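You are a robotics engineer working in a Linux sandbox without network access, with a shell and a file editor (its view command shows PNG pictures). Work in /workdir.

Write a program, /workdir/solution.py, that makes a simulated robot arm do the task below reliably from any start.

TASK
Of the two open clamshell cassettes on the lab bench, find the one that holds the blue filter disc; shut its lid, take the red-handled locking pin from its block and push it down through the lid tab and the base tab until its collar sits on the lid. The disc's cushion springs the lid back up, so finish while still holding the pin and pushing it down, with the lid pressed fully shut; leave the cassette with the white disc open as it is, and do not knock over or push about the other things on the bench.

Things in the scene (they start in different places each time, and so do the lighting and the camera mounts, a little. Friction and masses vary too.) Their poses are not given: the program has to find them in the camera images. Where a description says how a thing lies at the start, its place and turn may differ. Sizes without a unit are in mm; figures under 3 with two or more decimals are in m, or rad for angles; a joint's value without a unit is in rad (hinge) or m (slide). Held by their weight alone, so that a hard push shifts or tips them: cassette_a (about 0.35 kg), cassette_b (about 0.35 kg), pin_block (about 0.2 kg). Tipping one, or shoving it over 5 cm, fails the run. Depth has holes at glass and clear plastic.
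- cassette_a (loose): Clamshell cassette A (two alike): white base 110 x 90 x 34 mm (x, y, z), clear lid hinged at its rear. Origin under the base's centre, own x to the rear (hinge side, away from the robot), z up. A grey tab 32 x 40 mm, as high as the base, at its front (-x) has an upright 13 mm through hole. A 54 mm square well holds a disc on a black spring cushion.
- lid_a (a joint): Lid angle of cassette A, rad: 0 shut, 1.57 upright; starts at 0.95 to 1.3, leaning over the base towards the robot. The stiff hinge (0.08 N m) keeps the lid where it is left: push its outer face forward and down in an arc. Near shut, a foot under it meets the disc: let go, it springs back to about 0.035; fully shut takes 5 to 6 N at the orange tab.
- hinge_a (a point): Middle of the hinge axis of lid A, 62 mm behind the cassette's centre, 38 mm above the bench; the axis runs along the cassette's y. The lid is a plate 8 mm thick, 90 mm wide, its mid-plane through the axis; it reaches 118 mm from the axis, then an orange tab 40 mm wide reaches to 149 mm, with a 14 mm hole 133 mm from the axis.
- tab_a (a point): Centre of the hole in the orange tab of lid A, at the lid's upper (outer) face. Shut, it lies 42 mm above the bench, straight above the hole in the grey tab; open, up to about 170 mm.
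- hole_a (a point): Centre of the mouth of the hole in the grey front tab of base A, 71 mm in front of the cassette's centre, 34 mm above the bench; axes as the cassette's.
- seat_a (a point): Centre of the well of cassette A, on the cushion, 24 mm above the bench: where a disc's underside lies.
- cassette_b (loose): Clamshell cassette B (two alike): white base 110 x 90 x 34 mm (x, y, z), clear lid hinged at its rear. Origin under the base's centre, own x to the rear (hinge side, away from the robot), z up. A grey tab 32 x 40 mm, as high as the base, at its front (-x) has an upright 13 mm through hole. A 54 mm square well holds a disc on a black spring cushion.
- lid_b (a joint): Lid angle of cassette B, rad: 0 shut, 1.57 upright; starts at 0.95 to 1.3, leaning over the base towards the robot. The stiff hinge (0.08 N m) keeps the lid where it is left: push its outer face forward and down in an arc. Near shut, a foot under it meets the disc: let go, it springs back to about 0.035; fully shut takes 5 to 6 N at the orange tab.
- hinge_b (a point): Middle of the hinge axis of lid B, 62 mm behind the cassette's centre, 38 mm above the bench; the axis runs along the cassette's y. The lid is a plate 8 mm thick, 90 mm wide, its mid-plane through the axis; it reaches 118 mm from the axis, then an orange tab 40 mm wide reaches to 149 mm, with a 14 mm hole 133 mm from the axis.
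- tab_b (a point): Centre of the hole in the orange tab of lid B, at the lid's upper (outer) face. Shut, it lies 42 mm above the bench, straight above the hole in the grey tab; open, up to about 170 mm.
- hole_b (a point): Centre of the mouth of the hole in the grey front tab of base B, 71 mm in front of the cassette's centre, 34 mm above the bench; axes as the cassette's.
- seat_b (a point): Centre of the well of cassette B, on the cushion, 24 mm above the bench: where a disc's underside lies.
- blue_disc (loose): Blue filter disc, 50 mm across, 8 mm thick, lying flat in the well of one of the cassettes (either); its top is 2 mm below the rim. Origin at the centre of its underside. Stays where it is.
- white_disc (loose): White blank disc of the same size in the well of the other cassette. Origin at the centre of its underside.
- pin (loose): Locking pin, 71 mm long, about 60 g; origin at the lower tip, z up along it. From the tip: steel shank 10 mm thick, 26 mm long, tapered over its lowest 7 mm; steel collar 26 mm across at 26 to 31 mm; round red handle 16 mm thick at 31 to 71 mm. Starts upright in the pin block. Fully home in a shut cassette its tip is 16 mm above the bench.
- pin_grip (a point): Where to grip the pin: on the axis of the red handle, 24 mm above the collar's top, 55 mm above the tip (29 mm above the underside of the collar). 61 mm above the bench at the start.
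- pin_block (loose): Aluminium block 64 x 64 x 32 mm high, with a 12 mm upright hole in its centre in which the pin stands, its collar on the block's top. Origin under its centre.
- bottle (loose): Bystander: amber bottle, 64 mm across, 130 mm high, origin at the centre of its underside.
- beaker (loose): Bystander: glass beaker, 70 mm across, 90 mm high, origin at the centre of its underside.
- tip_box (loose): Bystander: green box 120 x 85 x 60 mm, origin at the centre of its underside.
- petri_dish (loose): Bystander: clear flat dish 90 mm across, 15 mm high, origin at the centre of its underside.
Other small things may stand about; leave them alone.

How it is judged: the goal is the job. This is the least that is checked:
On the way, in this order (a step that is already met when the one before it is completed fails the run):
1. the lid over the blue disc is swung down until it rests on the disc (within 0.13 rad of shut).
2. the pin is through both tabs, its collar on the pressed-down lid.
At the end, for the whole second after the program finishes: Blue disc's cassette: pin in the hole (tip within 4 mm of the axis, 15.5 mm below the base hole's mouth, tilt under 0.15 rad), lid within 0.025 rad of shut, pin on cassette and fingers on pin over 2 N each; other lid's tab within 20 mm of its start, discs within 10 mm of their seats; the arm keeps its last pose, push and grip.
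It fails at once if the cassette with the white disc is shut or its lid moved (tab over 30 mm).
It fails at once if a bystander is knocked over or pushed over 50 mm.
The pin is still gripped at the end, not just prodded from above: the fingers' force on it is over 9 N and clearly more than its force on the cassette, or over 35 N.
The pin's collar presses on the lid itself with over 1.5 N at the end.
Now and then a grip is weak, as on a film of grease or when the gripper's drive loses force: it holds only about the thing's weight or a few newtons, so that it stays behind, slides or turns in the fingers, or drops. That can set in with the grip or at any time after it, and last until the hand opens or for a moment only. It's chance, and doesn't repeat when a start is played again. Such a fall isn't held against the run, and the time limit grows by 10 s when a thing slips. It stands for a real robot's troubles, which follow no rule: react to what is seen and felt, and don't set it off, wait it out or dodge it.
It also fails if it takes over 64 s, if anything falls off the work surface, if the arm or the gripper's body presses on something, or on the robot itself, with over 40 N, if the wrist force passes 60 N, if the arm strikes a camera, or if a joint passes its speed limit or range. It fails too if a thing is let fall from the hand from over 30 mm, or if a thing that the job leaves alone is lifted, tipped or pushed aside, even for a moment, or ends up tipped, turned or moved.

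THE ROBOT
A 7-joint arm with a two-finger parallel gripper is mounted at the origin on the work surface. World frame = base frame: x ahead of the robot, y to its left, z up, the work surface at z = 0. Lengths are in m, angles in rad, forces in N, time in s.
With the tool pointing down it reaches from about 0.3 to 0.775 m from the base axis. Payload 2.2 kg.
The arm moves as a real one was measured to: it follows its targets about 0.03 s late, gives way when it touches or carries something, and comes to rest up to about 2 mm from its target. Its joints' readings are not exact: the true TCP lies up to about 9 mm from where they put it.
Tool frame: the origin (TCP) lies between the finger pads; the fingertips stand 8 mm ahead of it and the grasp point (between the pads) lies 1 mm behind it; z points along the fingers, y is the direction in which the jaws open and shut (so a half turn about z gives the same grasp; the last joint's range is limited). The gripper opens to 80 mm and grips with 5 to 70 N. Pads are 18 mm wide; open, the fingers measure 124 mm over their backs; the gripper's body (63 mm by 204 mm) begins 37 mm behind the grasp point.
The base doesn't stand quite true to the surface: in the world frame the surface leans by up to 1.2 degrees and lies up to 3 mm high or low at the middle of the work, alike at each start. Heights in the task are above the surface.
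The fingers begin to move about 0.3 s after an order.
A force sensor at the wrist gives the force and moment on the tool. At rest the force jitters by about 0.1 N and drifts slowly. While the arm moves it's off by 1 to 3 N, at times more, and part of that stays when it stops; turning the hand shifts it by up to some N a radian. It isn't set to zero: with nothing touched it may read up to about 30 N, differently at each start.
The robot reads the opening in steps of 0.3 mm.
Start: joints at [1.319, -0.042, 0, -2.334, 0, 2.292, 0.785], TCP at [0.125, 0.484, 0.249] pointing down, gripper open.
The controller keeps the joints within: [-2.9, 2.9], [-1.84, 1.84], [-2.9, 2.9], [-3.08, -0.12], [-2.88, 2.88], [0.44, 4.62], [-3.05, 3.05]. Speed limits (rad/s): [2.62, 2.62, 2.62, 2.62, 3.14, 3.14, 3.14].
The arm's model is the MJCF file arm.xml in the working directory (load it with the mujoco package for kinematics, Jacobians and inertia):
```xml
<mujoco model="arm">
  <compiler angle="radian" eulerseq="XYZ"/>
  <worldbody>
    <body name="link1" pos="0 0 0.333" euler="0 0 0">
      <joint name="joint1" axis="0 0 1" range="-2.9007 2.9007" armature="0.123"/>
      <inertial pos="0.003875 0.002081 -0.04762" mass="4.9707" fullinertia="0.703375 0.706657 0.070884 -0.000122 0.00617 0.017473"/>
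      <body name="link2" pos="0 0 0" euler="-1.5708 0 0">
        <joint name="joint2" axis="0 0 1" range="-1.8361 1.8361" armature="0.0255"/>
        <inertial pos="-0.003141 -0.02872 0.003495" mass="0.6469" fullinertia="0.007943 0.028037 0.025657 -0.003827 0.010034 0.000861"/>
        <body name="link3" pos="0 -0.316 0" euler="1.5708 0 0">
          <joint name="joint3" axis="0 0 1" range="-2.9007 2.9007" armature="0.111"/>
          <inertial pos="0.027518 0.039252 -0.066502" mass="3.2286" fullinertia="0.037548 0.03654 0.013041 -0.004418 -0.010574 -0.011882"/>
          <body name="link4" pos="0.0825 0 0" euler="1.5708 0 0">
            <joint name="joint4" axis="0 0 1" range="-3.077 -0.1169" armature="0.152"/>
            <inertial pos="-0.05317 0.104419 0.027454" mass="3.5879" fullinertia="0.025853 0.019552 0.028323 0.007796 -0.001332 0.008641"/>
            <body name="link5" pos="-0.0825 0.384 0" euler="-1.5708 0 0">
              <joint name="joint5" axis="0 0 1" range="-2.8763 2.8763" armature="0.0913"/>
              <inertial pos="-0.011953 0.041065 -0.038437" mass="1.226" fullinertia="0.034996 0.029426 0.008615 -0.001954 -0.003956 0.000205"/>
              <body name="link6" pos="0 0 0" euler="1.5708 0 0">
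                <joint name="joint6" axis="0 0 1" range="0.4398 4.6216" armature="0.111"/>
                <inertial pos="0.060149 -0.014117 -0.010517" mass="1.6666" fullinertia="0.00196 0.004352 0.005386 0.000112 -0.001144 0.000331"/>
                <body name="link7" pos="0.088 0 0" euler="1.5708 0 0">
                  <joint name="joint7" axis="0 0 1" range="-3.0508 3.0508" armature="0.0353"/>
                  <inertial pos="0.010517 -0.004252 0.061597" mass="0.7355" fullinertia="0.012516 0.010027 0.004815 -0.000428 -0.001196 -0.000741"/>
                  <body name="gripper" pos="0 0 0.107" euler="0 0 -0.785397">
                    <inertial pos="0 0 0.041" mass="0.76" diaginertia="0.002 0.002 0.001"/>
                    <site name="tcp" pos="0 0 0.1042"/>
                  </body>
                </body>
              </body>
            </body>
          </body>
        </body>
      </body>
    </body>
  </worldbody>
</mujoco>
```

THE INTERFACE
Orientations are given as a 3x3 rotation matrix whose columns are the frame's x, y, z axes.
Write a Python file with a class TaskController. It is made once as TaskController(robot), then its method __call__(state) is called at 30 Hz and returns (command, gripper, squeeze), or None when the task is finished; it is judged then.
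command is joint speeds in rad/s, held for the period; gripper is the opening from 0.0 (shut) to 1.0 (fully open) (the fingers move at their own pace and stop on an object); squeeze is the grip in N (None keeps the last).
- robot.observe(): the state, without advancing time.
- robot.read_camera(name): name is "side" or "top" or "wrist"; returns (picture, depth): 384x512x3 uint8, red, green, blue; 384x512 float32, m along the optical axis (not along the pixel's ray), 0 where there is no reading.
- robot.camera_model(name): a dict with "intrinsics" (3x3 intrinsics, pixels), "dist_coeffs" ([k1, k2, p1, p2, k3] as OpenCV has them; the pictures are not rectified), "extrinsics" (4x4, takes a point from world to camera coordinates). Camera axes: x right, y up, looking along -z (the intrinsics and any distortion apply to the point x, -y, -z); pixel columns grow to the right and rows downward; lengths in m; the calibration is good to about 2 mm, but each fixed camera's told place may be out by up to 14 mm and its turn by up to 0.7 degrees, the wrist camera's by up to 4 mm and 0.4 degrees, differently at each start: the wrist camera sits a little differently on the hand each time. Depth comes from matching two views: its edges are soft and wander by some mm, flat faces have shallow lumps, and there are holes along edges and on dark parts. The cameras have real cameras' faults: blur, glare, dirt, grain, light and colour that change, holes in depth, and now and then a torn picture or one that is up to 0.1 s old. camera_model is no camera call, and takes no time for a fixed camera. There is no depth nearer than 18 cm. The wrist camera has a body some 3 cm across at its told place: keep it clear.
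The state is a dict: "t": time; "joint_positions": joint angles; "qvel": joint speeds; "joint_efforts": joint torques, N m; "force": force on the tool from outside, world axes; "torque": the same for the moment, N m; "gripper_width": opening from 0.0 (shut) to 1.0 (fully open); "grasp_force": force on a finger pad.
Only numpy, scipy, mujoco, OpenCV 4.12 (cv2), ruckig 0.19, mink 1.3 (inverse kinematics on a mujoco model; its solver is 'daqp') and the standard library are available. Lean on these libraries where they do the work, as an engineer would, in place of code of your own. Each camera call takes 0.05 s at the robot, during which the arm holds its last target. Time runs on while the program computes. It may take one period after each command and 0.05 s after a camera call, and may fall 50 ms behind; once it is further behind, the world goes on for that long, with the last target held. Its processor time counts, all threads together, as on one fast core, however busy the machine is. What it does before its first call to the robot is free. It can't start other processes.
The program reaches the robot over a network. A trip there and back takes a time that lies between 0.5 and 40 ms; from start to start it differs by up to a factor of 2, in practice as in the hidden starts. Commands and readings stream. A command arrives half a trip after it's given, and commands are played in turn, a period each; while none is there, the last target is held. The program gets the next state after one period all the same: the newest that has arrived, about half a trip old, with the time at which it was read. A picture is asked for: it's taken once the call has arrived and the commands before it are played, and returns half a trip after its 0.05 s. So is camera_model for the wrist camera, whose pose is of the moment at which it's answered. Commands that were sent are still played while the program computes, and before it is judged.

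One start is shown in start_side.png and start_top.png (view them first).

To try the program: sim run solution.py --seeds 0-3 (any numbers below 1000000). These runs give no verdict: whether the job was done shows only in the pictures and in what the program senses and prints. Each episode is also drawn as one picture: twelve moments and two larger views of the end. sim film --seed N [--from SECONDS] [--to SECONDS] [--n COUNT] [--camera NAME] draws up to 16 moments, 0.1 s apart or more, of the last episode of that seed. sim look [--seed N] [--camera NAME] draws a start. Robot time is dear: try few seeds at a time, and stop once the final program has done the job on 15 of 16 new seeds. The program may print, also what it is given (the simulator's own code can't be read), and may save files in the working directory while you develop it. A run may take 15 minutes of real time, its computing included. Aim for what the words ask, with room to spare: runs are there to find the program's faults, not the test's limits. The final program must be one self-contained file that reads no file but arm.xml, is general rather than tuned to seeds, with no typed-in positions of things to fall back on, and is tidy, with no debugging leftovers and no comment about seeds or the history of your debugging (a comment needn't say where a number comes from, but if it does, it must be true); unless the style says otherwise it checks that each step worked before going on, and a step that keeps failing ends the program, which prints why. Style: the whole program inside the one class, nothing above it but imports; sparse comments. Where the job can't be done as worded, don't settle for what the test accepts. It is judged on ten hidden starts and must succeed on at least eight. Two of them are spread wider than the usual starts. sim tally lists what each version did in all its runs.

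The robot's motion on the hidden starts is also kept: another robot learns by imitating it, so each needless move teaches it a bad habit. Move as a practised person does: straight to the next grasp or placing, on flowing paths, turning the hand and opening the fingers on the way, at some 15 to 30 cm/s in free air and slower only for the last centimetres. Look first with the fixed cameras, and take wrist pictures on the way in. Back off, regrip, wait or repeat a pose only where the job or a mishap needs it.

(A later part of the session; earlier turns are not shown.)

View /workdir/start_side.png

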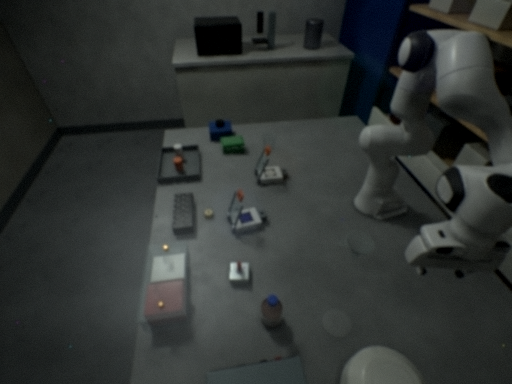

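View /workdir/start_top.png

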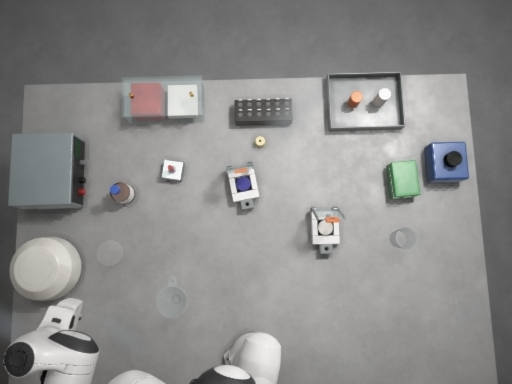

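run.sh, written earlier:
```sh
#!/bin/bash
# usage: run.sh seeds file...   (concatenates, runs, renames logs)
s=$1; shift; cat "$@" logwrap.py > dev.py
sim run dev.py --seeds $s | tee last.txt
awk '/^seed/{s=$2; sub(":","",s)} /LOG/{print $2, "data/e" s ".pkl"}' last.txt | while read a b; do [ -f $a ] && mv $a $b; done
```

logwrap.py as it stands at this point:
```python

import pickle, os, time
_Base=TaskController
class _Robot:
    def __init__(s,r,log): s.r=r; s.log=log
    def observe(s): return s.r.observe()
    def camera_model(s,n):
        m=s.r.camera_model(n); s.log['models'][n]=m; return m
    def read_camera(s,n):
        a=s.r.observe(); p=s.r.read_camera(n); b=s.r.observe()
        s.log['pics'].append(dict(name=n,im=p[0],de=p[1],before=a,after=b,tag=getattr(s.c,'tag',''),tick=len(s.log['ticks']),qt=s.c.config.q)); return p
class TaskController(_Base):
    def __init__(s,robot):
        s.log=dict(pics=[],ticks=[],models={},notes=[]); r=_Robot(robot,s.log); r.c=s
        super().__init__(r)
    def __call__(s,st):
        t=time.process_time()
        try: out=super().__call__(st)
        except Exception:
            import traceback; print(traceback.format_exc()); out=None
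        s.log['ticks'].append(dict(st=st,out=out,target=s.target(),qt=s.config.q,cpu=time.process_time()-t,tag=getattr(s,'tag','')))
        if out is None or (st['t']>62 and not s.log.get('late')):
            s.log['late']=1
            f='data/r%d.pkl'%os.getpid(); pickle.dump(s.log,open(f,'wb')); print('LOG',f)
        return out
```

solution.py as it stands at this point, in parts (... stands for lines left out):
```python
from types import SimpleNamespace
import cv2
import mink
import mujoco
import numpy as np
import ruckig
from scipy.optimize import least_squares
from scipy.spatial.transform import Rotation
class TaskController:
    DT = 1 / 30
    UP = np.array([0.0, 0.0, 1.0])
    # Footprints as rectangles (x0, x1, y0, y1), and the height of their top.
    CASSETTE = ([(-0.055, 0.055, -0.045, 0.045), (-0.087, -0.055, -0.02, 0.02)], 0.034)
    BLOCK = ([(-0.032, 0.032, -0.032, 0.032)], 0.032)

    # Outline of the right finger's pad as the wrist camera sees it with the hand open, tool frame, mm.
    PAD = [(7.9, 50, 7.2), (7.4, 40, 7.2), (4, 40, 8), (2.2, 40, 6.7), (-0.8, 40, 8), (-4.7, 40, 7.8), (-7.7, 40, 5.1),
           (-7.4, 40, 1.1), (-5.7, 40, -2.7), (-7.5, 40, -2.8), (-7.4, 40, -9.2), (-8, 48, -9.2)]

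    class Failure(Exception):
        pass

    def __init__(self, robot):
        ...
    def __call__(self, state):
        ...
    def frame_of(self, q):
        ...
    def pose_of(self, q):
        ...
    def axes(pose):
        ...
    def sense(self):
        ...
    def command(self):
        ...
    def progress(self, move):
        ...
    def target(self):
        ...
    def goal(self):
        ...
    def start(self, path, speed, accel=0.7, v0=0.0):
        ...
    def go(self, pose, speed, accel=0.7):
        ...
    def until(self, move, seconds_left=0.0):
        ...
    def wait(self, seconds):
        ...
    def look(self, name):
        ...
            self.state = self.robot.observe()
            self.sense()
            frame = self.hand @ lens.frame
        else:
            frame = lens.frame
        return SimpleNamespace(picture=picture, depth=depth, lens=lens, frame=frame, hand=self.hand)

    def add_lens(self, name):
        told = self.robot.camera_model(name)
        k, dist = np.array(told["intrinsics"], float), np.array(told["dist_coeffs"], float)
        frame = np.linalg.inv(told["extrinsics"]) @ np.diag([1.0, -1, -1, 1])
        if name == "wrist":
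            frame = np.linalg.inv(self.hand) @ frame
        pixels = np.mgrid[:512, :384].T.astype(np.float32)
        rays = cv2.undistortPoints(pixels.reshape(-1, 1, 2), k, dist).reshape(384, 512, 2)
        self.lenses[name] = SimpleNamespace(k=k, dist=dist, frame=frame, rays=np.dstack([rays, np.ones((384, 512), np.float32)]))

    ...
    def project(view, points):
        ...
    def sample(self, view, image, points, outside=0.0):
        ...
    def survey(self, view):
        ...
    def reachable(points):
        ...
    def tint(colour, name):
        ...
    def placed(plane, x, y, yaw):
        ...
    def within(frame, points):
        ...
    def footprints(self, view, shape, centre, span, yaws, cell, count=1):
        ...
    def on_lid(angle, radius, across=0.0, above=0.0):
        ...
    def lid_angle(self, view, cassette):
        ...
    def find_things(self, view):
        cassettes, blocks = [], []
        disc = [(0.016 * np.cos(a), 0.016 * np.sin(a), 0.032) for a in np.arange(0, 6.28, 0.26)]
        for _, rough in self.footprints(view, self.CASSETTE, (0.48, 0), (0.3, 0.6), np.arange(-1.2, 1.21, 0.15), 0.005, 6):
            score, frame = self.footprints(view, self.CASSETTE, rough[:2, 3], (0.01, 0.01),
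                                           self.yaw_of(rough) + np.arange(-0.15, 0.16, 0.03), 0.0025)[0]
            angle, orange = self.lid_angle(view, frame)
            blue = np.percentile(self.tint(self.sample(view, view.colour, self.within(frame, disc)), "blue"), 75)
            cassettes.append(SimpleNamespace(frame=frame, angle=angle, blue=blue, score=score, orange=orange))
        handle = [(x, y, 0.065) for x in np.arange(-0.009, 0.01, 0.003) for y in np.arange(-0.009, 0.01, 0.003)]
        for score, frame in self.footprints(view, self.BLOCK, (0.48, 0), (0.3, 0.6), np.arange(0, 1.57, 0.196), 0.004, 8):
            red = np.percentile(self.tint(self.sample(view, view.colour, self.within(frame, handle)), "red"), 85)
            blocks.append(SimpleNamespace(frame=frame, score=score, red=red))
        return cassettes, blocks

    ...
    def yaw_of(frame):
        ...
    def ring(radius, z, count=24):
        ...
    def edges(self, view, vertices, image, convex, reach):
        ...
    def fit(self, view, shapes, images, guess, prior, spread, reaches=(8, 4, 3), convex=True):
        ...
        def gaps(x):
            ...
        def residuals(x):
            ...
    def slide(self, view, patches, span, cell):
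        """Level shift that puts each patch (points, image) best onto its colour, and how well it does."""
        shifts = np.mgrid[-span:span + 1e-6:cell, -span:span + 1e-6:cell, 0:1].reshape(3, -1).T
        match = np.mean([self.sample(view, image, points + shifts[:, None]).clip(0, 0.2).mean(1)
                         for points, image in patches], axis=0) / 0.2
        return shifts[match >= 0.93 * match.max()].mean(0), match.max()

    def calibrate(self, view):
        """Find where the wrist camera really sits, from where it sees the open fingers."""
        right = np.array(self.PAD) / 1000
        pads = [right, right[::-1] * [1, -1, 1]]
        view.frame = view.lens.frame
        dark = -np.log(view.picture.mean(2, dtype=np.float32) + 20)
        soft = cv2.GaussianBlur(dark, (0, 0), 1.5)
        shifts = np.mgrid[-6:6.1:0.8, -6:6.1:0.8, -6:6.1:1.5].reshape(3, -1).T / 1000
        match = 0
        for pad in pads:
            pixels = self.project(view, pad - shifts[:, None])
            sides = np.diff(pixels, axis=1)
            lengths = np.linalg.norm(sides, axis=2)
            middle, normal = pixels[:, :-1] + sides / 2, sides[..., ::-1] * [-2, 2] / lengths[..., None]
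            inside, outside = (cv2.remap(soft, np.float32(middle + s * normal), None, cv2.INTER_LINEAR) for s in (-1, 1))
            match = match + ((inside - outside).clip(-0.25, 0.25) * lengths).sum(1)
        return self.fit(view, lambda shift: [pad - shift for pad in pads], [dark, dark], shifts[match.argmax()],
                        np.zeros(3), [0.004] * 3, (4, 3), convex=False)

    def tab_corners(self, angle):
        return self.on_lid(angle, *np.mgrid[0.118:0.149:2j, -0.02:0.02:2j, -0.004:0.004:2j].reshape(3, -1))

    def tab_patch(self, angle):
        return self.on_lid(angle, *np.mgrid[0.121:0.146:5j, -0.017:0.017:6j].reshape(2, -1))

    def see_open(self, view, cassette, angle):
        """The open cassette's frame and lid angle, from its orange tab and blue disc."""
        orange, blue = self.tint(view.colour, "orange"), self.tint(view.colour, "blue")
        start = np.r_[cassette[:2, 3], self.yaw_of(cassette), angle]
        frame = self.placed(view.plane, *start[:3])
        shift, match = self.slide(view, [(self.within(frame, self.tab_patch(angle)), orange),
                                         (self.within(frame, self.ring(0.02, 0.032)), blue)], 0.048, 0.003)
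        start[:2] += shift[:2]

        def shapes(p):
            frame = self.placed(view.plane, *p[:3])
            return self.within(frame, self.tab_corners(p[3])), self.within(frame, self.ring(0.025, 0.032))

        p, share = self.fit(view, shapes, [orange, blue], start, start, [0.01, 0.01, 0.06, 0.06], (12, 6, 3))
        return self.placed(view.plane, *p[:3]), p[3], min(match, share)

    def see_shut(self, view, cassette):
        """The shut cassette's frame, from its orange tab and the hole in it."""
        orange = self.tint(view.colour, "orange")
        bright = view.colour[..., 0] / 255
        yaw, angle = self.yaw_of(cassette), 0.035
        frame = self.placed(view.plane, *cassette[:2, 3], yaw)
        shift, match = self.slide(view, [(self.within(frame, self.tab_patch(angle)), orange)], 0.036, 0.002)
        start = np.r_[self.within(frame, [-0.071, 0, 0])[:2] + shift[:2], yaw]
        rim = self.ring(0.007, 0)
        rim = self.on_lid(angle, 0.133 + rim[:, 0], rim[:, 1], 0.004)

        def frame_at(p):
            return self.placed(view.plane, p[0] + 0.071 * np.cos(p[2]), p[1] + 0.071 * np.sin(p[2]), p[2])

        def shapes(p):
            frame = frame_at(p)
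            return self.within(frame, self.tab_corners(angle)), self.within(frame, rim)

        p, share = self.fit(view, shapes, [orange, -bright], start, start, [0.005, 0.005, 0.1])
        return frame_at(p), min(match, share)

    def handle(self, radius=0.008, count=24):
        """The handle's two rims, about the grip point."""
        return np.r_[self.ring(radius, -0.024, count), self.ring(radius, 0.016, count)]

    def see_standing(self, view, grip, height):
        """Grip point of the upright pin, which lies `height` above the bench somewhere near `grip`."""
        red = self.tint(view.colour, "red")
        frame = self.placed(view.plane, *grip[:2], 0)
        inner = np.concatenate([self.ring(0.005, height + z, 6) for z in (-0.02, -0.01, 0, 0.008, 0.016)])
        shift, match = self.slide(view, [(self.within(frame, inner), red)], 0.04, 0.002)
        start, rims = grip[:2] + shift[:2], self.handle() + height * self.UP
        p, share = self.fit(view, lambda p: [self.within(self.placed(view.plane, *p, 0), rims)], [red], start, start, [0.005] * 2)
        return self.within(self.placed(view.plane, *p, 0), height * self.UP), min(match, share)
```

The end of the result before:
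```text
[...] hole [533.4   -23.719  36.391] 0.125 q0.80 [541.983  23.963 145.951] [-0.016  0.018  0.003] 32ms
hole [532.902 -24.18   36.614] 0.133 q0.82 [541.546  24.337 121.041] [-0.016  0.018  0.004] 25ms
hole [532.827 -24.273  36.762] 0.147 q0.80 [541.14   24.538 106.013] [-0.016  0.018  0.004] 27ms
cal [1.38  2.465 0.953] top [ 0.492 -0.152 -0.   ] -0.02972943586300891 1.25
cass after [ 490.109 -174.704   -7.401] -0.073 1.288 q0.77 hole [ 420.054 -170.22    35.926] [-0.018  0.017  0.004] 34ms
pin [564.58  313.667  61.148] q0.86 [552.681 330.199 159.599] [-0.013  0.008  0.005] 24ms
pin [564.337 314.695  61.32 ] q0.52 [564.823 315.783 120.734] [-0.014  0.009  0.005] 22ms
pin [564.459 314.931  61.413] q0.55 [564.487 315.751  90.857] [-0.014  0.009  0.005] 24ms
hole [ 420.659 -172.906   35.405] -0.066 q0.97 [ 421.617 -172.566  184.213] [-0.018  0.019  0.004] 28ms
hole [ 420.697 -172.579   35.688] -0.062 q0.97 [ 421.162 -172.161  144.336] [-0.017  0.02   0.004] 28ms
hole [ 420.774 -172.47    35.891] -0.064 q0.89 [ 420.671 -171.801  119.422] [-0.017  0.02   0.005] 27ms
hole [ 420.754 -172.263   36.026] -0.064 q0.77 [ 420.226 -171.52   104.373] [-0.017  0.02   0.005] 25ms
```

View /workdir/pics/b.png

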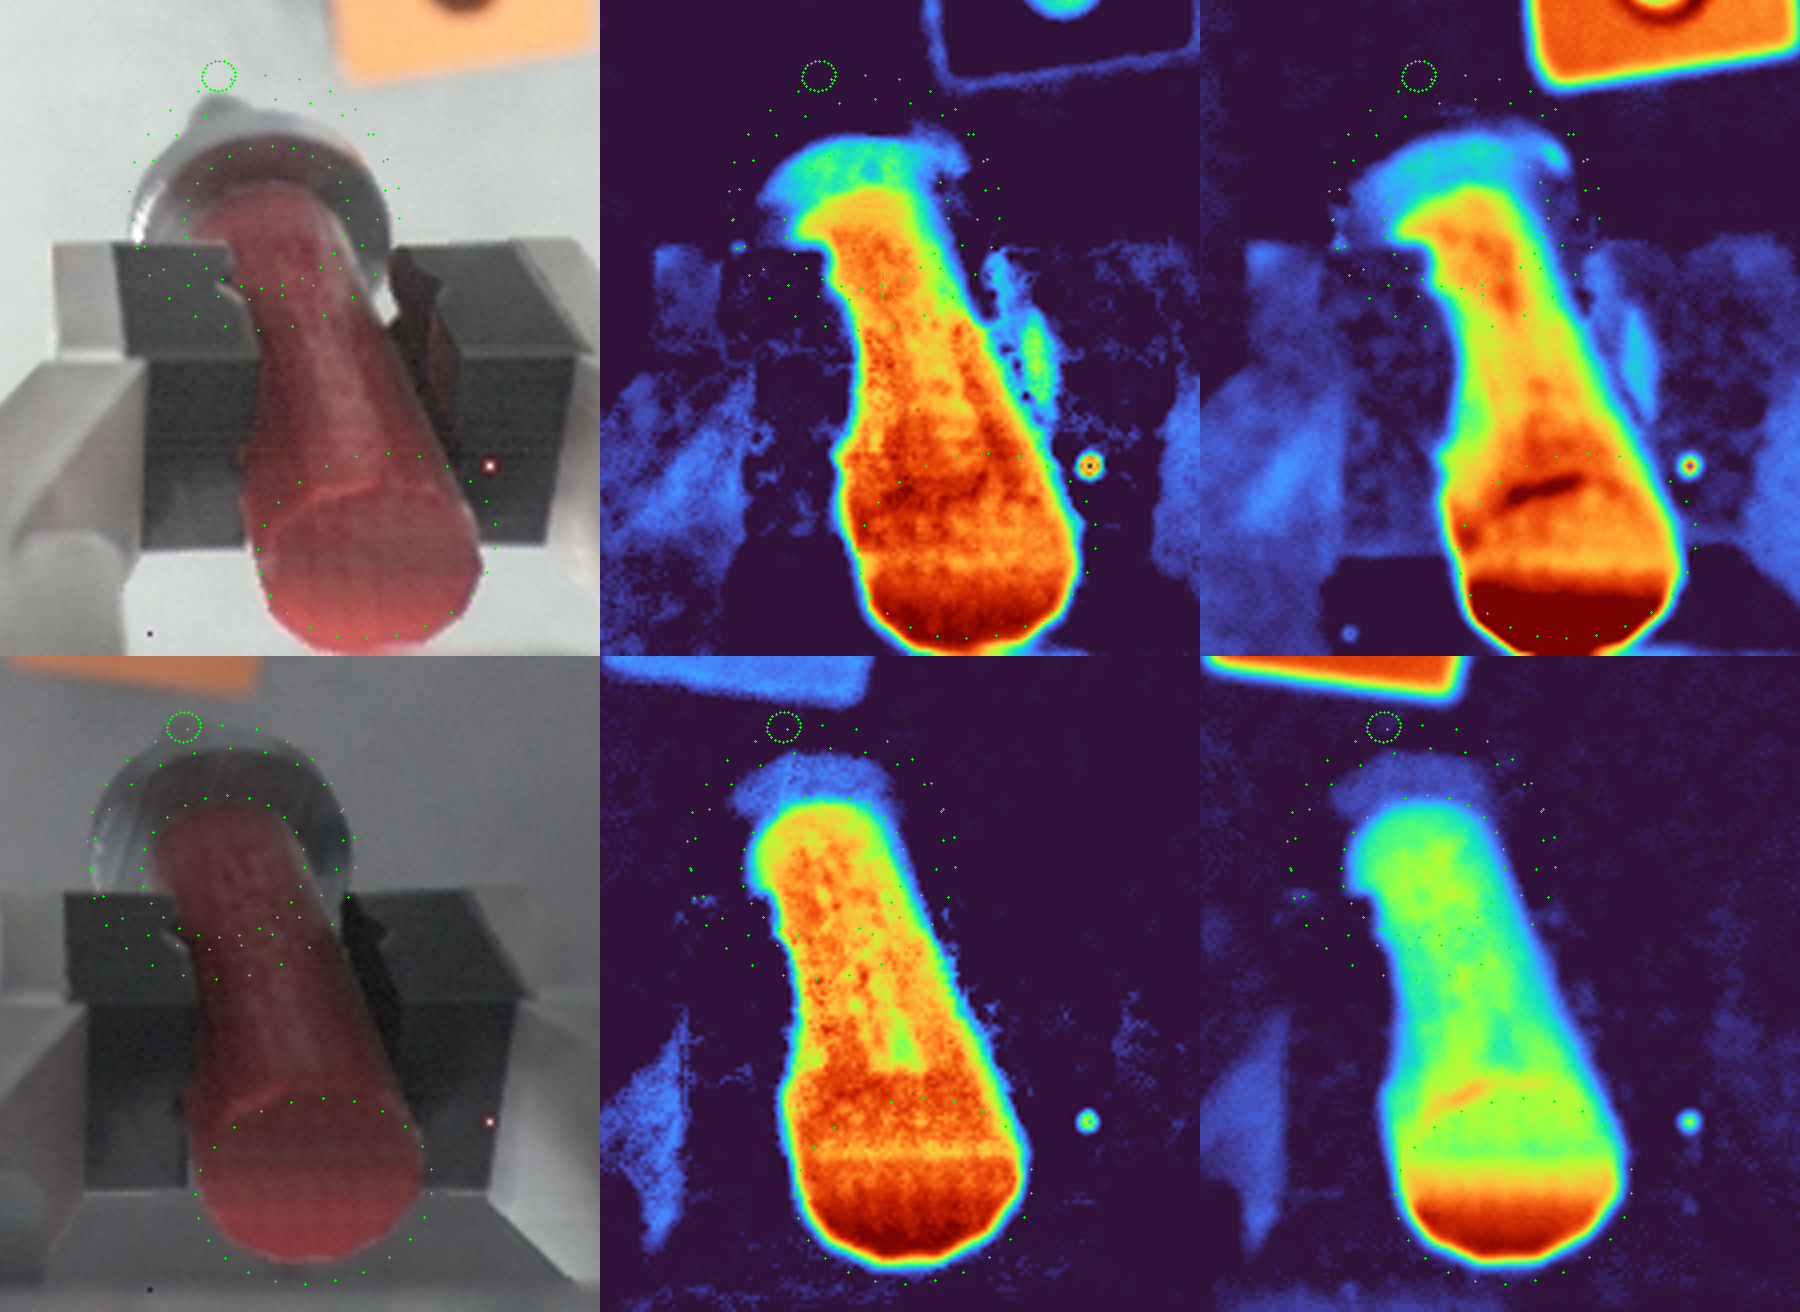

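```bash
cd /workdir; cp solution.py old1.py; python - <<'E'
s=open('old1.py').read()
percep=s[s.index('    def add_lens'):]
head='''from collections import deque
from itertools import product
from types import SimpleNamespace

import cv2
import mink
import mujoco
import numpy as np
from scipy.optimize import least_squares
from scipy.spatial.transform import Rotation


class TaskController:
    """Shuts the cassette that holds the blue disc and locks it with the pin.

    A pose is (x, y, z, yaw, pitch, roll) of the hand's frame: at the TCP, z up along the hand, x towards the camera.
    The steps are generators that move a lead pose; the arm follows its moving average, which rounds off the corners.
    """

    DT = 1 / 30
    UP = np.array([0.0, 0.0, 1.0])
    BLEND = np.convolve(np.ones(13), np.ones(4)) / 52
    FAST = 0.27
    GRIP, PRESS = 50.0, 12.0
    HANDLE, READY = 0.016, 0.05
    # Footprints as rectangles (x0, x1, y0, y1), and the height of their top.
    CASSETTE = ([(-0.055, 0.055, -0.045, 0.045), (-0.087, -0.055, -0.02, 0.02)], 0.034)
    BLOCK = ([(-0.032, 0.032, -0.032, 0.032)], 0.032)
    # Boxes (centre, half size) round the fingers, the gripper's body, the camera and the wrist.
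    HAND = [((0, 0, 0.015), (0.011, 0.047, 0.023)), ((0, 0, 0.075), (0.032, 0.102, 0.037)),
            ((0.055, 0, 0.09), (0.035, 0.045, 0.025)), ((0, 0, 0.2), (0.055, 0.055, 0.09))]
    # Outline of the right finger's pad as the wrist camera sees it with the hand open, tool frame, mm.
    PAD = [(7.9, 50, 7.2), (7.4, 40, 7.2), (4, 40, 8), (2.2, 40, 6.7), (-0.8, 40, 8), (-4.7, 40, 7.8), (-7.7, 40, 5.1),
           (-7.4, 40, 1.1), (-5.7, 40, -2.7), (-7.5, 40, -2.8), (-7.4, 40, -9.2), (-8, 48, -9.2)]

    class Failure(Exception):
        pass

    class PinLost(Exception):
        pass

    def __init__(self, robot):
        cv2.setNumThreads(1)
        self.robot = robot
        self.model = mujoco.MjModel.from_xml_path("arm.xml")
        self.data = mujoco.MjData(self.model)
        self.config = mink.Configuration(self.model)
        self.tasks = [mink.FrameTask("tcp", "site", position_cost=1.0, orientation_cost=0.5),
                      mink.PostureTask(self.model, cost=[0, 0, 0.02, 0, 0, 0, 0])]
        self.tasks[1].set_target(np.zeros(7))
        self.limits = [mink.ConfigurationLimit(self.model, min_distance_from_limits=0.05)]
        self.lenses = {}
        self.forces = deque(maxlen=8)
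        self.opening = 0.08
        self.held = None
        self.script = None

    def __call__(self, state):
        self.state = state
        self.hand = self.hand_at(state["joint_positions"])
        self.width = 0.08 * state["gripper_width"]
        self.forces.append(np.array(state["force"]))
        if self.script is None:
            self.config.update(state["joint_positions"])
            self.lead = self.pose_of(self.hand)
            self.trail = np.tile(self.lead, (len(self.BLEND), 1))
            self.tare()
            self.script = self.job()
        try:
            next(self.script)
        except StopIteration:
            return None
        except self.Failure as why:
            print("Giving up:", why)
            return None
        self.trail = np.vstack([self.trail[1:], self.lead])
        before = self.config.q
        self.solve(self.config, self.target(), 2)
        speed = (self.config.q - before) / self.DT
        speed /= max(1.0, np.abs(speed).max() / 1.8)
        self.config.update(before + speed * self.DT)
        return speed, self.opening / 0.08, self.GRIP

    # ---- the job

    def job(self):
        self.look_round()
        yield from self.shut_lid()
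        for _ in range(4):
            try:
                yield from self.take_pin()
                yield from self.lock()
                print("Locked: the pin is home and held down.")
                return
            except self.PinLost as why:
                print("Mishap:", why)
                self.held = None
                yield from self.find_pin()
        raise self.Failure("the pin keeps getting away")

    def look_round(self):
        for name in ("top", "wrist"):
            self.add_lens(name)
        self.calibrate()
        for _ in range(6):
            view = self.look("top")
            cassettes, blocks = self.find_things(view) if self.survey(view) else ([], [])
            if len(cassettes) == 2 and blocks and cassettes[0].blue > max(0.06, cassettes[1].blue + 0.06):
                break
        else:
            raise self.Failure("the top camera does not show two cassettes, one blue disc and the pin")
        (blue, white), self.block = cassettes, blocks[0]
        self.cassette, self.angle, self.plane = blue.frame, blue.angle, view.plane
        self.pin = SimpleNamespace(grip=self.within(self.block, 0.061 * self.UP), height=0.061)
        self.obstacles = self.map_obstacles(view, blue, white)

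    def shut_lid(self):
        self.opening = 0.0
        yaw = self.best_yaw(lambda yaw: self.lid_sweep(yaw, self.angle, 0.0, 5), self.yaw_of(self.cassette))
        self.hole_yaw = self.best_yaw(lambda yaw: [self.over_hole(yaw, -0.026, np.zeros(3))], yaw)
        for attempt in range(3):
            above = self.lid_sweep(yaw, self.angle + 0.15, 0.0, 2)[0]
            above[2] = self.cassette[2, 3] + 0.23
            if attempt == 0:
                yield from self.follow(self.flight(above), self.FAST, slow=(0.06, 0.15))
            else:
                yield from self.follow([np.r_[self.lead[:2], above[2], self.lead[3:]], above - [0.04, 0, 0, 0, 0, 0]], 0.2)
                yield from self.settle()
            view, (cassette, self.angle) = yield from self.spot("the cassette", self.see_open)
            shift = np.r_[cassette[:2, 3] - self.cassette[:2, 3], 0]
            self.obstacles, self.pin.grip = self.obstacles + shift, self.pin.grip + shift
            self.cassette, self.plane = cassette, view.plane

            sweep = self.lid_sweep(yaw, self.angle + 0.15, 0.13, 16)
            yield from self.follow([np.r_[sweep[0, :2], cassette[2, 3] + 0.21, sweep[0, 3:]], sweep[0]], 0.17)
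            yield from self.follow(sweep[1:], 0.19)
            self.tare()
            shut = self.lid_sweep(yaw, 0.0, 0.0, 1)[0]
            below = shut - [0, 0, 0.012, 0, 0, 0]
            touched = yield from self.guarded(self.follow([below], 0.05, settle=True),
                                              lambda: self.hand[2, 3] < shut[2] + 0.012 and self.force()[2] > 4)
            if touched and self.hand[2, 3] > shut[2] - 0.004:
                return
            print("Mishap: the fingers did not come to rest on the shut lid")
        raise self.Failure("the lid does not shut")

    def take_pin(self):
        pin = self.pin
        self.opening = self.READY

        def at(yaw, rise):
            return self.pose_of(self.placed(self.plane, *pin.grip[:2], yaw), pin.grip + (rise - 0.001) * self.UP)

        yaw = self.best_yaw(lambda yaw: [at(yaw, 0)], self.hole_yaw)
        pin.grip[2] = self.plane @ [*pin.grip[:2], 1] + pin.height
        yield from self.travel(0.115, at(yaw, 0.11))
        yield from self.follow([at(yaw, 0.06)], 0.12)
        view, (pin.grip,) = yield from self.spot("the pin", self.see_standing)
        self.plane = view.plane
        self.tare()
        yield from self.follow([at(yaw, 0.045)], 0.12)
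        if (yield from self.guarded(self.follow([at(yaw, 0)], 0.11), lambda: self.force()[2] > 10)):
            raise self.PinLost("the fingers struck something on the way to the pin")
        yield from self.close()
        self.held = self.held_from(pin.grip)
        yield from self.follow([at(yaw, 0.03)], 0.12)

    def close(self):
        """Close on the handle, again if the grip is weak."""
        for _ in range(3):
            self.opening = 0.0
            for _ in range(36):
                yield
                if self.gripping() or self.width < 0.008:
                    break
            if self.gripping():
                return
            if abs(self.width - self.HANDLE) > 0.004:
                break
            print("Mishap: the grip is weak")
            yield from self.release(0.028)
        raise self.PinLost("the fingers did not get hold of the handle")

    def release(self, opening):
        self.held, self.opening = None, opening
        for _ in range(45):
            yield
            if self.width > opening - 0.004:
                return
        raise self.Failure("the fingers do not open")

    def gripping(self):
        return abs(self.width - self.HANDLE) < 0.004 and self.state["grasp_force"] > 0.7 * self.GRIP

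    def held_from(self, grip):
        """How a pin standing at `grip` lies in the hand: forward and upward offset of its grip point, and its pitch."""
        offset = (grip - self.hand[:3, 3]) @ self.hand[:3, :3]
        return np.array([offset[0], offset[2], 0.0])

    def lock(self):
        yaw = self.hole_yaw
        yield from self.travel(0.125, self.over_hole(yaw, 0.075, self.held))
        yield from self.follow([self.over_hole(yaw, 0.03, self.held)], 0.1)
        for attempt in range(5):
            view, (self.cassette,) = yield from self.spot("the shut lid's tab", self.see_shut)
            self.plane = view.plane
            self.held = self.see_held(view, doubt=attempt > 0)
            if (yield from self.insert(yaw)):
                return
            print("Mishap: the pin did not go home")
            yield from self.follow([self.lead + [0, 0, 0.035, 0, 0, 0], self.over_hole(yaw, 0.04, self.held)], 0.1, settle=True)
        raise self.Failure("the pin does not go into the holes")

    def insert(self, yaw):
        self.tare()
        yield from self.follow([self.over_hole(yaw, 0.02, self.held)], 0.09)
        way = self.follow([self.over_hole(yaw, -0.03, self.held)], 0.055, settle=True)
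        yield from self.guarded(way, lambda: np.linalg.norm(self.force()) > 4.5 and self.tip_depth() > -0.025)
        for _ in range(3):
            pressed = yield from self.press()
            if self.tip_depth() < 0.02:
                return False
            if pressed and self.gripping():
                return True
            print("Mishap: the pin slips in the fingers")
            yield from self.release(0.032)
            seated = np.array([0.0, 0.001, 0.0])
            yield from self.follow([self.over_hole(yaw, -0.0235, seated)], 0.08, settle=True)
            self.tare()
            yield from self.close()
            self.held = seated
        raise self.Failure("the fingers cannot hold the pin down")

    def press(self):
        """Push down with a steady force, yielding sideways. False if the hand sinks further than the pin can."""
        steady = 0
        for _ in range(90):
            force = self.force()
            if self.tip_depth() > 0.032:
                break
            aside = force[:2] - force[:2].clip(-2.5, 2.5)
            self.nudge(self.DT * np.r_[0.0015 * aside, 0.0018 * (force[2] - self.PRESS)].clip(-0.025, 0.025))
            steady = steady + 1 if abs(force[2] - self.PRESS) < 2 else 0
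            if steady >= 8:
                return True
            yield from self.tick()
        return False

    def find_pin(self):
        raise self.Failure("no recovery")
        yield

    # ---- poses

    @staticmethod
    def frame_of(pose):
        frame = np.eye(4)
        frame[:3, :3], frame[:3, 3] = Rotation.from_euler("ZYX", pose[3:]).as_matrix(), pose[:3]
        return frame

    @staticmethod
    def pose_of(frame, position=None):
        return np.r_[frame[:3, 3] if position is None else position, Rotation.from_matrix(frame[:3, :3]).as_euler("ZYX")]

    def pin_frame(self, held):
        return self.frame_of([held[0], 0, held[1], 0, held[2], 0])

    def over_hole(self, yaw, rise, held):
        """Pose that holds the pin upright with its tip `rise` above the pressed-down tab."""
        pin = self.placed(self.plane, 0, 0, yaw)
        pin[:3, 3] = self.within(self.cassette, [-0.071, 0, 0.097 + rise])
        return self.pose_of(pin @ np.linalg.inv(self.pin_frame(held)))

    def tip_depth(self):
        tip = self.within(self.hand @ self.pin_frame(self.held), -0.055 * self.UP)
        return 0.042 - (tip - self.cassette[:3, 3]) @ self.cassette[:3, 2]

    def lid_sweep(self, yaw, first, last, count):
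        """Poses that carry the shut fingertips' leading edge round with the lid's outer face."""
        angles = np.linspace(first, last, count)
        points = self.within(self.cassette, self.on_lid(angles, 0.115 + 0.01 * angles, 0, 0.004) + [0.009, 0, 0.008])
        return np.array([self.pose_of(self.placed(self.plane, 0, 0, yaw), point) for point in points])

    # ---- keeping clear

    def map_obstacles(self, view, blue, white):
        """Points (x, y, height above the bench) on top of the things that stand about."""
        blind = cv2.morphologyEx(np.uint8(view.depth == 0), cv2.MORPH_OPEN, np.ones((5, 5), np.uint8)) > 0
        height = cv2.medianBlur(np.nan_to_num(view.height), 3)
        rays = view.lens.rays[blind] @ view.frame[:3, :3].T
        # Glass gives no depth, so it is taken to be as high as the beaker.
        glass = view.frame[:3, 3] + rays * ((view.plane[2] + 0.09 - view.frame[2, 3]) / rays[:, 2:])
        solid = (height > 0.018) & (view.depth > 0)
        points = np.r_[np.c_[view.cloud[solid][:, :2], height[solid]], glass * [1, 1, 0] + 0.09 * self.UP]
        distance = np.hypot(points[:, 0], points[:, 1])
        keep = (points[:, 0] > 0.22) & (distance > 0.28) & (distance < 0.95) & (points[:, 2] < 0.22)
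        keep &= np.linalg.norm(points[:, :2] - self.hand[:2, 3], axis=1) > 0.14
        known = []
        for frame, half in ((blue.frame, (0.095, 0.075)), (white.frame, (0.095, 0.075)), (self.block, (0.045, 0.045))):
            keep &= (np.abs((points - frame[:3, 3]) @ frame[:3, :2]) > half).any(1)
        radius, across = np.mgrid[0:0.149:11j, -1:1:7j].reshape(2, -1)
        across = across * np.where(radius > 0.125, 0.02, 0.047)
        for frame, local in ((blue.frame, self.on_lid(0.035, radius, across, 0.004)),
                             (white.frame, self.on_lid(0.0, radius, across, -0.004)),
                             (white.frame, self.on_lid(white.angle, radius, across)),
                             (self.block, np.mgrid[-0.032:0.032:5j, -0.032:0.032:5j, 0.032:1:1].reshape(3, -1).T)):
            known.append(np.c_[self.within(frame, local)[:, :2], local[:, 2]])
        points = points[keep][np.argsort(-points[keep, 2])]
        return np.concatenate([points[np.unique(np.round(points[:, :2] / 0.018), axis=0, return_index=True)[1]]] + known)

    def clearance(self, poses, held=None, above=0.052):
        """Least distance from the hand, and the pin in it, to the obstacles higher than `above`."""
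        poses = np.asarray(poses)
        points = self.obstacles[self.obstacles[:, 2] > above]
        points = points[(np.abs(points[:, :2] - poses[:, :2].mean(0)) < np.ptp(poses[:, :2], axis=0) + 0.25).all(1)]
        points = points + np.outer(points[:, :2] @ self.plane[:2] + self.plane[2], self.UP)
        local = (points - poses[:, None, :3]) @ Rotation.from_euler("ZYX", poses[:, 3:]).as_matrix()
        local = local[(local ** 2).sum(2) < 0.3 ** 2]
        boxes = self.HAND + ([] if held is None else [(self.within(self.pin_frame(held), -0.035 * self.UP), (0.015, 0.015, 0.02))])
        return min(np.linalg.norm((np.abs(local - centre) - half).clip(0), axis=1).min(initial=1) for centre, half in boxes)

    def best_yaw(self, poses, wish):
        """The yaw nearest to `wish` at which poses(yaw) keep well clear."""
        best = (-1, wish)
        for yaw in sorted(np.r_[wish, np.arange(-1.5, 1.51, 0.15)], key=lambda yaw: abs(yaw - wish)):
            room = self.clearance(poses(yaw))
            if room > 0.028:
                return yaw
            best = max(best, (room, yaw))
        return best[1]

    def flight(self, end):
        """Line from the lead to `end`, bowed outwards where it would come close to the base."""
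        share = np.linspace(0, 1, 12)[:, None]
        path = self.lead + share * (end - self.lead)
        middle = path[:, :2].mean(0)
        path[:, :2] += 4 * share * (1 - share) * middle * max(0.0, 0.4 / np.linalg.norm(middle) - 1)
        return path[1:]

    def travel(self, lift, end):
        """Rise to `lift` above the bench, then take the shortest clear way to `end`."""
        start = self.lead.copy()
        start[2] = max(start[2], self.plane @ [*start[:2], 1] + lift)
        inward = np.r_[-(start + end)[:2] / np.linalg.norm((start + end)[:2]), 0, 0, 0, 0]
        routes = []
        for rise, bow, share in product(np.arange(0, 0.18, 0.025), (0, 0.05, 0.1, 0.15), (0.25, 0.0)):
            route = start + np.outer([0, share, 1 - share, 1], end - start) + np.outer([0, bow, bow, 0], inward)
            route[1:3, 2] = np.maximum(route[1:3, 2], start[2] + rise)
            if bow == 0 or np.hypot(*route[1:3, :2].mean(0)) > 0.36:
                routes.append(route)
        routes.sort(key=lambda route: np.linalg.norm(np.diff(route[:, :3], axis=0), axis=1).sum())
        rising = self.follow([start], 0.22)
        need = min(0.035, self.clearance([start, end], self.held) - 0.002)
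        best = (-1, None)
        for i, route in enumerate(routes):
            poses = np.concatenate([np.linspace(a, b, 7) for a, b in zip(route, route[1:])])
            best = max(best, (self.clearance(poses, self.held), route), key=lambda pair: pair[0])
            if best[0] >= need:
                break
            if i % 12 == 11 and next(rising, True) is None:
                yield
        yield from rising
        self.tare()
        if (yield from self.guarded(self.follow(best[1][1:], self.FAST), lambda: np.linalg.norm(self.force()) > 25)):
            raise self.Failure("the hand ran into something")

    # ---- motion

    def hand_at(self, q):
        self.data.qpos[:] = q
        mujoco.mj_kinematics(self.model, self.data)
        frame = np.eye(4)
        frame[:3, :3], frame[:3, 3] = self.data.site_xmat[0].reshape(3, 3) * [1, -1, -1], self.data.site_xpos[0]
        return frame

    def solve(self, config, pose, rounds):
        self.tasks[0].set_target(mink.SE3.from_matrix(self.frame_of(pose) * [1, -1, -1, 1]))
        for _ in range(rounds):
            config.integrate_inplace(mink.solve_ik(config, self.tasks, self.DT, "daqp", 1e-4, limits=self.limits), self.DT)

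    def target(self):
        return self.BLEND @ self.trail

    def tare(self):
        self.zero = np.mean(self.forces, axis=0)

    def force(self):
        return self.forces[-1] - self.zero

    def tick(self):
        if self.held is not None and self.width < 0.008:
            raise self.PinLost("the pin has left the fingers")
        yield

    def follow(self, poses, speed, slow=(0.0, 0.0), settle=False):
        """Move the lead through `poses`; slow = (distance, speed) holds for the last stretch."""
        poses = np.vstack([self.lead, poses])
        along = np.r_[0, np.cumsum(np.linalg.norm(np.diff(poses, axis=0) * [1, 1, 1, 0.2, 0.25, 0.25], axis=1) + 1e-9)]
        length, tail = along[-1], min(slow[0], along[-1])
        times = np.cumsum([0, (length - tail) / speed, tail / (slow[1] or speed)])
        for t in np.linspace(0, times[-1], max(1, round(times[-1] / self.DT)) + 1)[1:]:
            done = np.interp(t, times, [0, length - tail, length])
            self.lead = np.array([np.interp(done, along, column) for column in poses.T])
            yield from self.tick()
        if settle:
            yield from self.settle()

    def settle(self):
        while np.abs(self.trail - self.lead).max() > 1e-6:
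            yield from self.tick()
        for _ in range(3):
            yield from self.tick()

    def guarded(self, motion, stop):
        """Run `motion`, but halt and return True as soon as stop() holds."""
        for _ in motion:
            yield
            if stop():
                self.lead = self.target()
                self.trail[:] = self.lead
                return True
        return False

    def nudge(self, shift):
        self.trail[:, :3] += shift
        self.lead[:3] += shift

    # ---- pictures

    def spot(self, what, see):
        """Find something with the wrist camera; if the picture is no good, come to rest and take more."""
        for _ in range(5):
            view = self.look("wrist")
            if self.survey(view):
                *found, quality = see(view)
                if quality > 0.4:
                    return view, found
            yield from self.settle()
        raise (self.PinLost if see == self.see_standing else self.Failure)(f"the wrist camera does not find {what}")

    def look(self, name):
        picture, depth = self.robot.read_camera(name)
        lens = self.lenses[name]
        frame = self.hand @ lens.frame if name == "wrist" else lens.frame
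        return SimpleNamespace(picture=picture, depth=depth, lens=lens, frame=frame, hand=self.hand)

'''
s=head+percep
def rep(a,b):
    global s
    assert s.count(a)==1,a
    s=s.replace(a,b)
rep('''            cassettes.append(SimpleNamespace(frame=frame, angle=angle, blue=blue, score=score, orange=orange))''',
'''            if score > 0.35 and orange > 0.08:
                cassettes.append(SimpleNamespace(frame=frame, angle=angle, blue=blue))''')
rep('''            blocks.append(SimpleNamespace(frame=frame, score=score, red=red))
        return cassettes, blocks''','''            if score > 0.45 and red > 0.1:
                blocks.append(frame)
        return sorted(cassettes[:2], key=lambda cassette: -cassette.blue), blocks''')
rep('''    def calibrate(self, view):
        """Find where the wrist camera really sits, from where it sees the open fingers."""
        right = np.array(self.PAD) / 1000
        pads = [right, right[::-1] * [1, -1, 1]]
''','''    def calibrate(self):
        """Find where the wrist camera really sits, from where it sees the open fingers."""
        shifts = []
        for _ in range(6):
            shift, quality = self.see_fingers(self.look("wrist"))
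            if quality > 0.5:
                if any(np.linalg.norm(shift - other) < 0.0007 for other in shifts):
                    self.lenses["wrist"].frame[:3, 3] += shift
                    return
                shifts.append(shift)
        print("The fingers are not seen well: using the wrist camera's told place")

    def see_fingers(self, view):
        right = np.array(self.PAD) / [1000, -1000, -1000]
        pads = [right, right[::-1] * [1, -1, 1]]
''')
rep("tool frame, mm","in the tool's axes, mm")
rep('''    def see_open(self, view, cassette, angle):
        """The open cassette's frame and lid angle, from its orange tab and blue disc."""
''','''    def see_open(self, view):
        """The open cassette's frame and lid angle, from its orange tab and blue disc."""
        cassette, angle = self.cassette, self.angle
''')
rep("def see_shut(self, view, cassette):","def see_shut(self, view):")
rep('''        yaw, angle = self.yaw_of(cassette), 0.035
        frame = self.placed(view.plane, *cassette[:2, 3], yaw)''','''        yaw, angle = self.yaw_of(self.cassette), 0.035
        frame = self.placed(view.plane, *self.cassette[:2, 3], yaw)''')
rep('''    def see_standing(self, view, grip, height):
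        """Grip point of the upright pin, which lies `height` above the bench somewhere near `grip`."""
''','''    def see_standing(self, view):
        """Grip point of the upright pin."""
        grip, height = self.pin.grip, self.pin.height
''')
rep('''        p, share = self.fit(view, lambda p: [self.within(self.placed(view.plane, *p, 0), rims)], [red], start, start, [0.005] * 2)
''','''
        def shapes(p):
            points = self.within(self.placed(view.plane, *p, 0), rims)
            return points, points[len(points) // 2:]

        p, share = self.fit(view, shapes, [red, red], start, start, [0.005] * 2)
''')
s+='''
    def overlap(self, view, mask, vertices):
        """Intersection over union of a mask, at a quarter of the picture's size, and the outline of `vertices`."""
        drawn = np.zeros(mask.shape, np.uint8)
        cv2.fillConvexPoly(drawn, cv2.convexHull(np.int32(self.project(view, vertices) * 4)), 1, shift=4)
        return np.count_nonzero(drawn & mask) / max(1, np.count_nonzero(drawn | mask))

    def see_held(self, view, doubt):
        """How the pin lies in the hand, which is as it was gripped unless the picture says otherwise."""
        red = self.tint(view.colour, "red")
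        rims = self.handle(0.0077)

        def shapes(held):
            return [self.within(view.hand @ self.pin_frame(held), rims)]

        near = self.within(view.hand, np.mgrid[-0.045:0.045:2j, -0.012:0.012:2j, -0.05:0.035:2j].reshape(3, -1).T)
        mask = np.zeros((96, 128), np.uint8)
        cv2.fillConvexPoly(mask, cv2.convexHull(np.int32(self.project(view, near) / 4)), 1)
        mask &= cv2.blur(red, (3, 3))[::4, ::4] > 0.2
        guess, match = self.held, self.overlap(view, mask, shapes(self.held)[0])
        if match < 0.65:
            tries = [np.array([self.held[0] + x, z, pitch]) for x, z, pitch in
                     product((-0.004, 0, 0.004), np.arange(-0.022, 0.016, 0.003), np.arange(-1.4, 1.01, 0.1))]
            matches = [self.overlap(view, mask, shapes(held)[0]) - 15 * abs(held[0] - self.held[0]) - 0.1 * abs(held[2] - self.held[2])
                       for held in tries]
            guess, doubt = tries[np.argmax(matches)], True
        held, _ = self.fit(view, shapes, [red], guess, np.r_[self.held[0], guess[1:]], [0.0015, 0.005, 0.1])
        moved = np.abs(held - self.held) > [0.0025, 0.004, 0.07]
        return held if doubt or moved.any() else self.held
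'''
open('solution.py','w').write(s)
E
cat > logwrap.py <<'E'

import pickle, os, time
_Base=TaskController
np.set_printoptions(precision=3,suppress=True,linewidth=160)
class _Robot:
    def __init__(s,r,log): s.r=r; s.log=log
    def observe(s): return s.r.observe()
    def camera_model(s,n):
        m=s.r.camera_model(n); s.log['models'][n]=m; return m
    def read_camera(s,n):
        p=s.r.read_camera(n)
        s.log['pics'].append(dict(name=n,im=p[0],de=p[1],before=s.c.state,after=s.c.state,tag=s.c.where(),held=s.c.held,tick=len(s.log['ticks']))); return p
class TaskController(_Base):
    def __init__(s,robot):
        s.log=dict(pics=[],ticks=[],models={},notes=[]); r=_Robot(robot,s.log); r.c=s; s.tag=''
        super().__init__(r)
    def where(s): return s.tag
    def note(s,*a): print('%.2f'%s.state['t'],*a)
    def fit(s,view,*a,**k):
        r=super().fit(view,*a,**k); s.log['pics'][-1].setdefault('fits',[]).append((view.found,r)); s.lastfit=r; return r
    def calibrate(s):
        a=s.lenses['wrist'].frame[:3,3].copy(); super().calibrate(); s.cal='cal %s q%.2f'%(((s.lenses['wrist'].frame[:3,3]-a)*1e3).round(1),s.lastfit[1])
    def see_open(s,v):
        r=super().see_open(v); s.note(s.cal,'open',(r[0][:3,3]*1e3).round(),'d',((r[0][:3,3]-s.cassette[:3,3])*1e3).round(),'yaw %.2f/%.2f ang %.2f/%.2f q%.2f'%(s.yaw_of(r[0]),s.yaw_of(s.cassette),r[1],s.angle,r[2])); return r
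    def see_standing(s,v):
        r=super().see_standing(v); s.note('pin',(r[0]*1e3).round(),'d',((r[0]-s.pin.grip)*1e3).round(1),'q%.2f yaw %.2f'%(r[1],s.lead[3])); return r
    def see_shut(s,v):
        r=super().see_shut(v); h=[-.071,0,.042]; s.note('hole d',((s.within(r[0],h)-s.within(s.cassette,h))*1e3).round(1),'q%.2f yaw %.2f'%(r[1],s.lead[3])); return r
    def overlap(s,*a):
        r=super().overlap(*a); s.ious.append(r); return r
    ious=[]
    def see_held(s,v,*a,**k):
        s.ious=[]; r=super().see_held(v,*a,**k); m=[1e3,1e3,1]; s.note('held',s.held*m,'fit',s.lastfit[0]*m,'q%.2f iou %.2f/%.2f'%(s.lastfit[1],s.ious[0],max(s.ious)),'kept' if r is s.held else 'CHANGED'); return r
    def press(s):
        d0=s.tip_depth(); r=yield from super().press()
        tip=s.within(np.linalg.inv(s.cassette)@s.hand@s.pin_frame(s.held),[0,0,-.055])
        s.note('press',r,'depth %.1f->%.1f'%(d0*1e3,s.tip_depth()*1e3),'off',((tip[:2]+[.071,0])*1e3).round(1),'F',s.force().round(1),'g%.0f'%s.state['grasp_force']); return r
    def __call__(s,st):
        t=time.process_time()
        try: out=super().__call__(st)
        except Exception:
            import traceback; print(traceback.format_exc()); out=None
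        g=s.script; names=[]
        while g is not None and hasattr(g,'gi_code'): names.append(g.gi_code.co_name); g=g.gi_yieldfrom
        s.tag=([n for n in names if n not in('tick','follow','job','guarded')] or [''])[-1]
        s.log['ticks'].append(dict(st=st,out=out,target=s.target(),qt=s.config.q,cpu=time.process_time()-t,tag=s.tag))
        if out is None or (st['t']>62 and not s.log.get('late')):
            s.log['late']=1; s.log['obst']=getattr(s,'obstacles',None)
            f='data/r%d.pkl'%os.getpid(); pickle.dump(s.log,open(f,'wb')); print('LOG',f)
        return out
E
./run.sh 0-3 solution.py
```

```text
seed 0: ran (12.87 s, 0.06 s of it while the program computed)
  peaks (forces smoothed over 0.04 s; joint_speed as a share of its limit): {'wrist_N': 11.79, 'joint_speed': 0.31}
  printed:
    3.24 cal [ 1.8  1.7 -1.4] q0.98 open [602. -14.  -6.] d [-13.   1. -10.] yaw 0.11/0.12 ang 1.16/1.18 q0.84
    6.56 pin [664. 149.  57.] d [ 0.1 -3.1  0.8] q0.88 yaw 0.12
    9.57 hole d [ 1.3 -1.   0.4] q0.63 yaw 0.12
    9.57 held [0.327 0.972 0.   ] fit [-0.032  1.448  0.065] q0.79 iou 0.82/0.82 kept
    11.57 press True depth 26.6->26.8 off [ 0.2 -0.7] F [-2.5  0.6 11.3] g50
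    Locked: the pin is home and held down.
    LOG data/r5851.pkl
seed 1: ran (15.67 s, 0.07 s of it while the program computed)
  peaks (forces smoothed over 0.04 s; joint_speed as a share of its limit): {'wrist_N': 11.64, 'joint_speed': 0.36}
  printed:
    3.42 cal [ 1.4 -2.5 -1. ] q0.99 open [ 489. -174.   -7.] d [ -1. -22.  -7.] yaw -0.06/-0.06 ang 1.29/1.26 q0.84
    8.11 pin [564. 314.  61.] d [8.9 1.2 0.4] q0.75 yaw -0.06
    12.46 hole d [ 2.1 -1.1 -0.7] q0.97 yaw -0.06
    12.46 held [0.285 0.883 0.   ] fit [0.132 1.609 0.036] q0.84 iou 0.82/0.82 kept
    14.38 press True depth 26.0->26.1 off [ 0.8 -0.5] F [-2.7  1.5 11.4] g50
    Locked: the pin is home and held down.
    LOG data/r5855.pkl
seed 2: ran (15.1 s, 0.06 s of it while the program computed)
  peaks (forces smoothed over 0.04 s; joint_speed as a share of its limit): {'wrist_N': 11.08, 'joint_speed': 0.23}
  printed:
    2.98 cal [ 3.1  0.7 -0.1] q0.72 open [590. 175.  -4.] d [-18.  -5. -22.] yaw -0.26/-0.30 ang 1.21/1.22 q0.58
    7.57 pin [ 455. -314.   51.] d [ 5.   7.9 -6.4] q0.88 yaw -0.30
    11.72 hole d [-1.1  0.8  0.3] q0.92 yaw -0.30
    11.72 held [0.168 0.935 0.   ] fit [0.503 2.046 0.063] q0.75 iou 0.58/0.67 CHANGED
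    13.80 press True depth 24.9->25.1 off [-0.1  0.6] F [-2.9 -2.  11.2] g50
    Locked: the pin is home and held down.
    LOG data/r5857.pkl
seed 3: ran (12.44 s, 0.07 s of it while the program computed)
  peaks (forces smoothed over 0.04 s; joint_speed as a share of its limit): {'wrist_N': 11.41, 'joint_speed': 0.24}
  printed:
    3.22 cal [-0.4  0.5 -1.9] q0.98 open [607. -22.  -6.] d [ -6.   8. -11.] yaw 0.07/0.15 ang 1.06/1.08 q0.74
    6.37 pin [622. 116.  58.] d [-0.6  4.5  1.6] q0.89 yaw 0.15
    9.19 hole d [ 0.9  2.2 -0.2] q0.75 yaw 0.15
    9.19 held [0.232 0.891 0.   ] fit [0.652 0.595 0.044] q0.75 iou 0.83/0.83 kept
    11.14 press True depth 25.3->25.6 off [ 0.3 -0.8] F [-2.2  0.7 11. ] g50
    Locked: the pin is home and held down.
    LOG data/r5856.pkl
seed 0 drawn, picture: /workdir/pics/film_14_0.png
seed 1 drawn, picture: /workdir/pics/film_14_1.png
seed 2 drawn, picture: /workdir/pics/film_14_2.png
seed 3 drawn, picture: /workdir/pics/film_14_3.png
4 run
```

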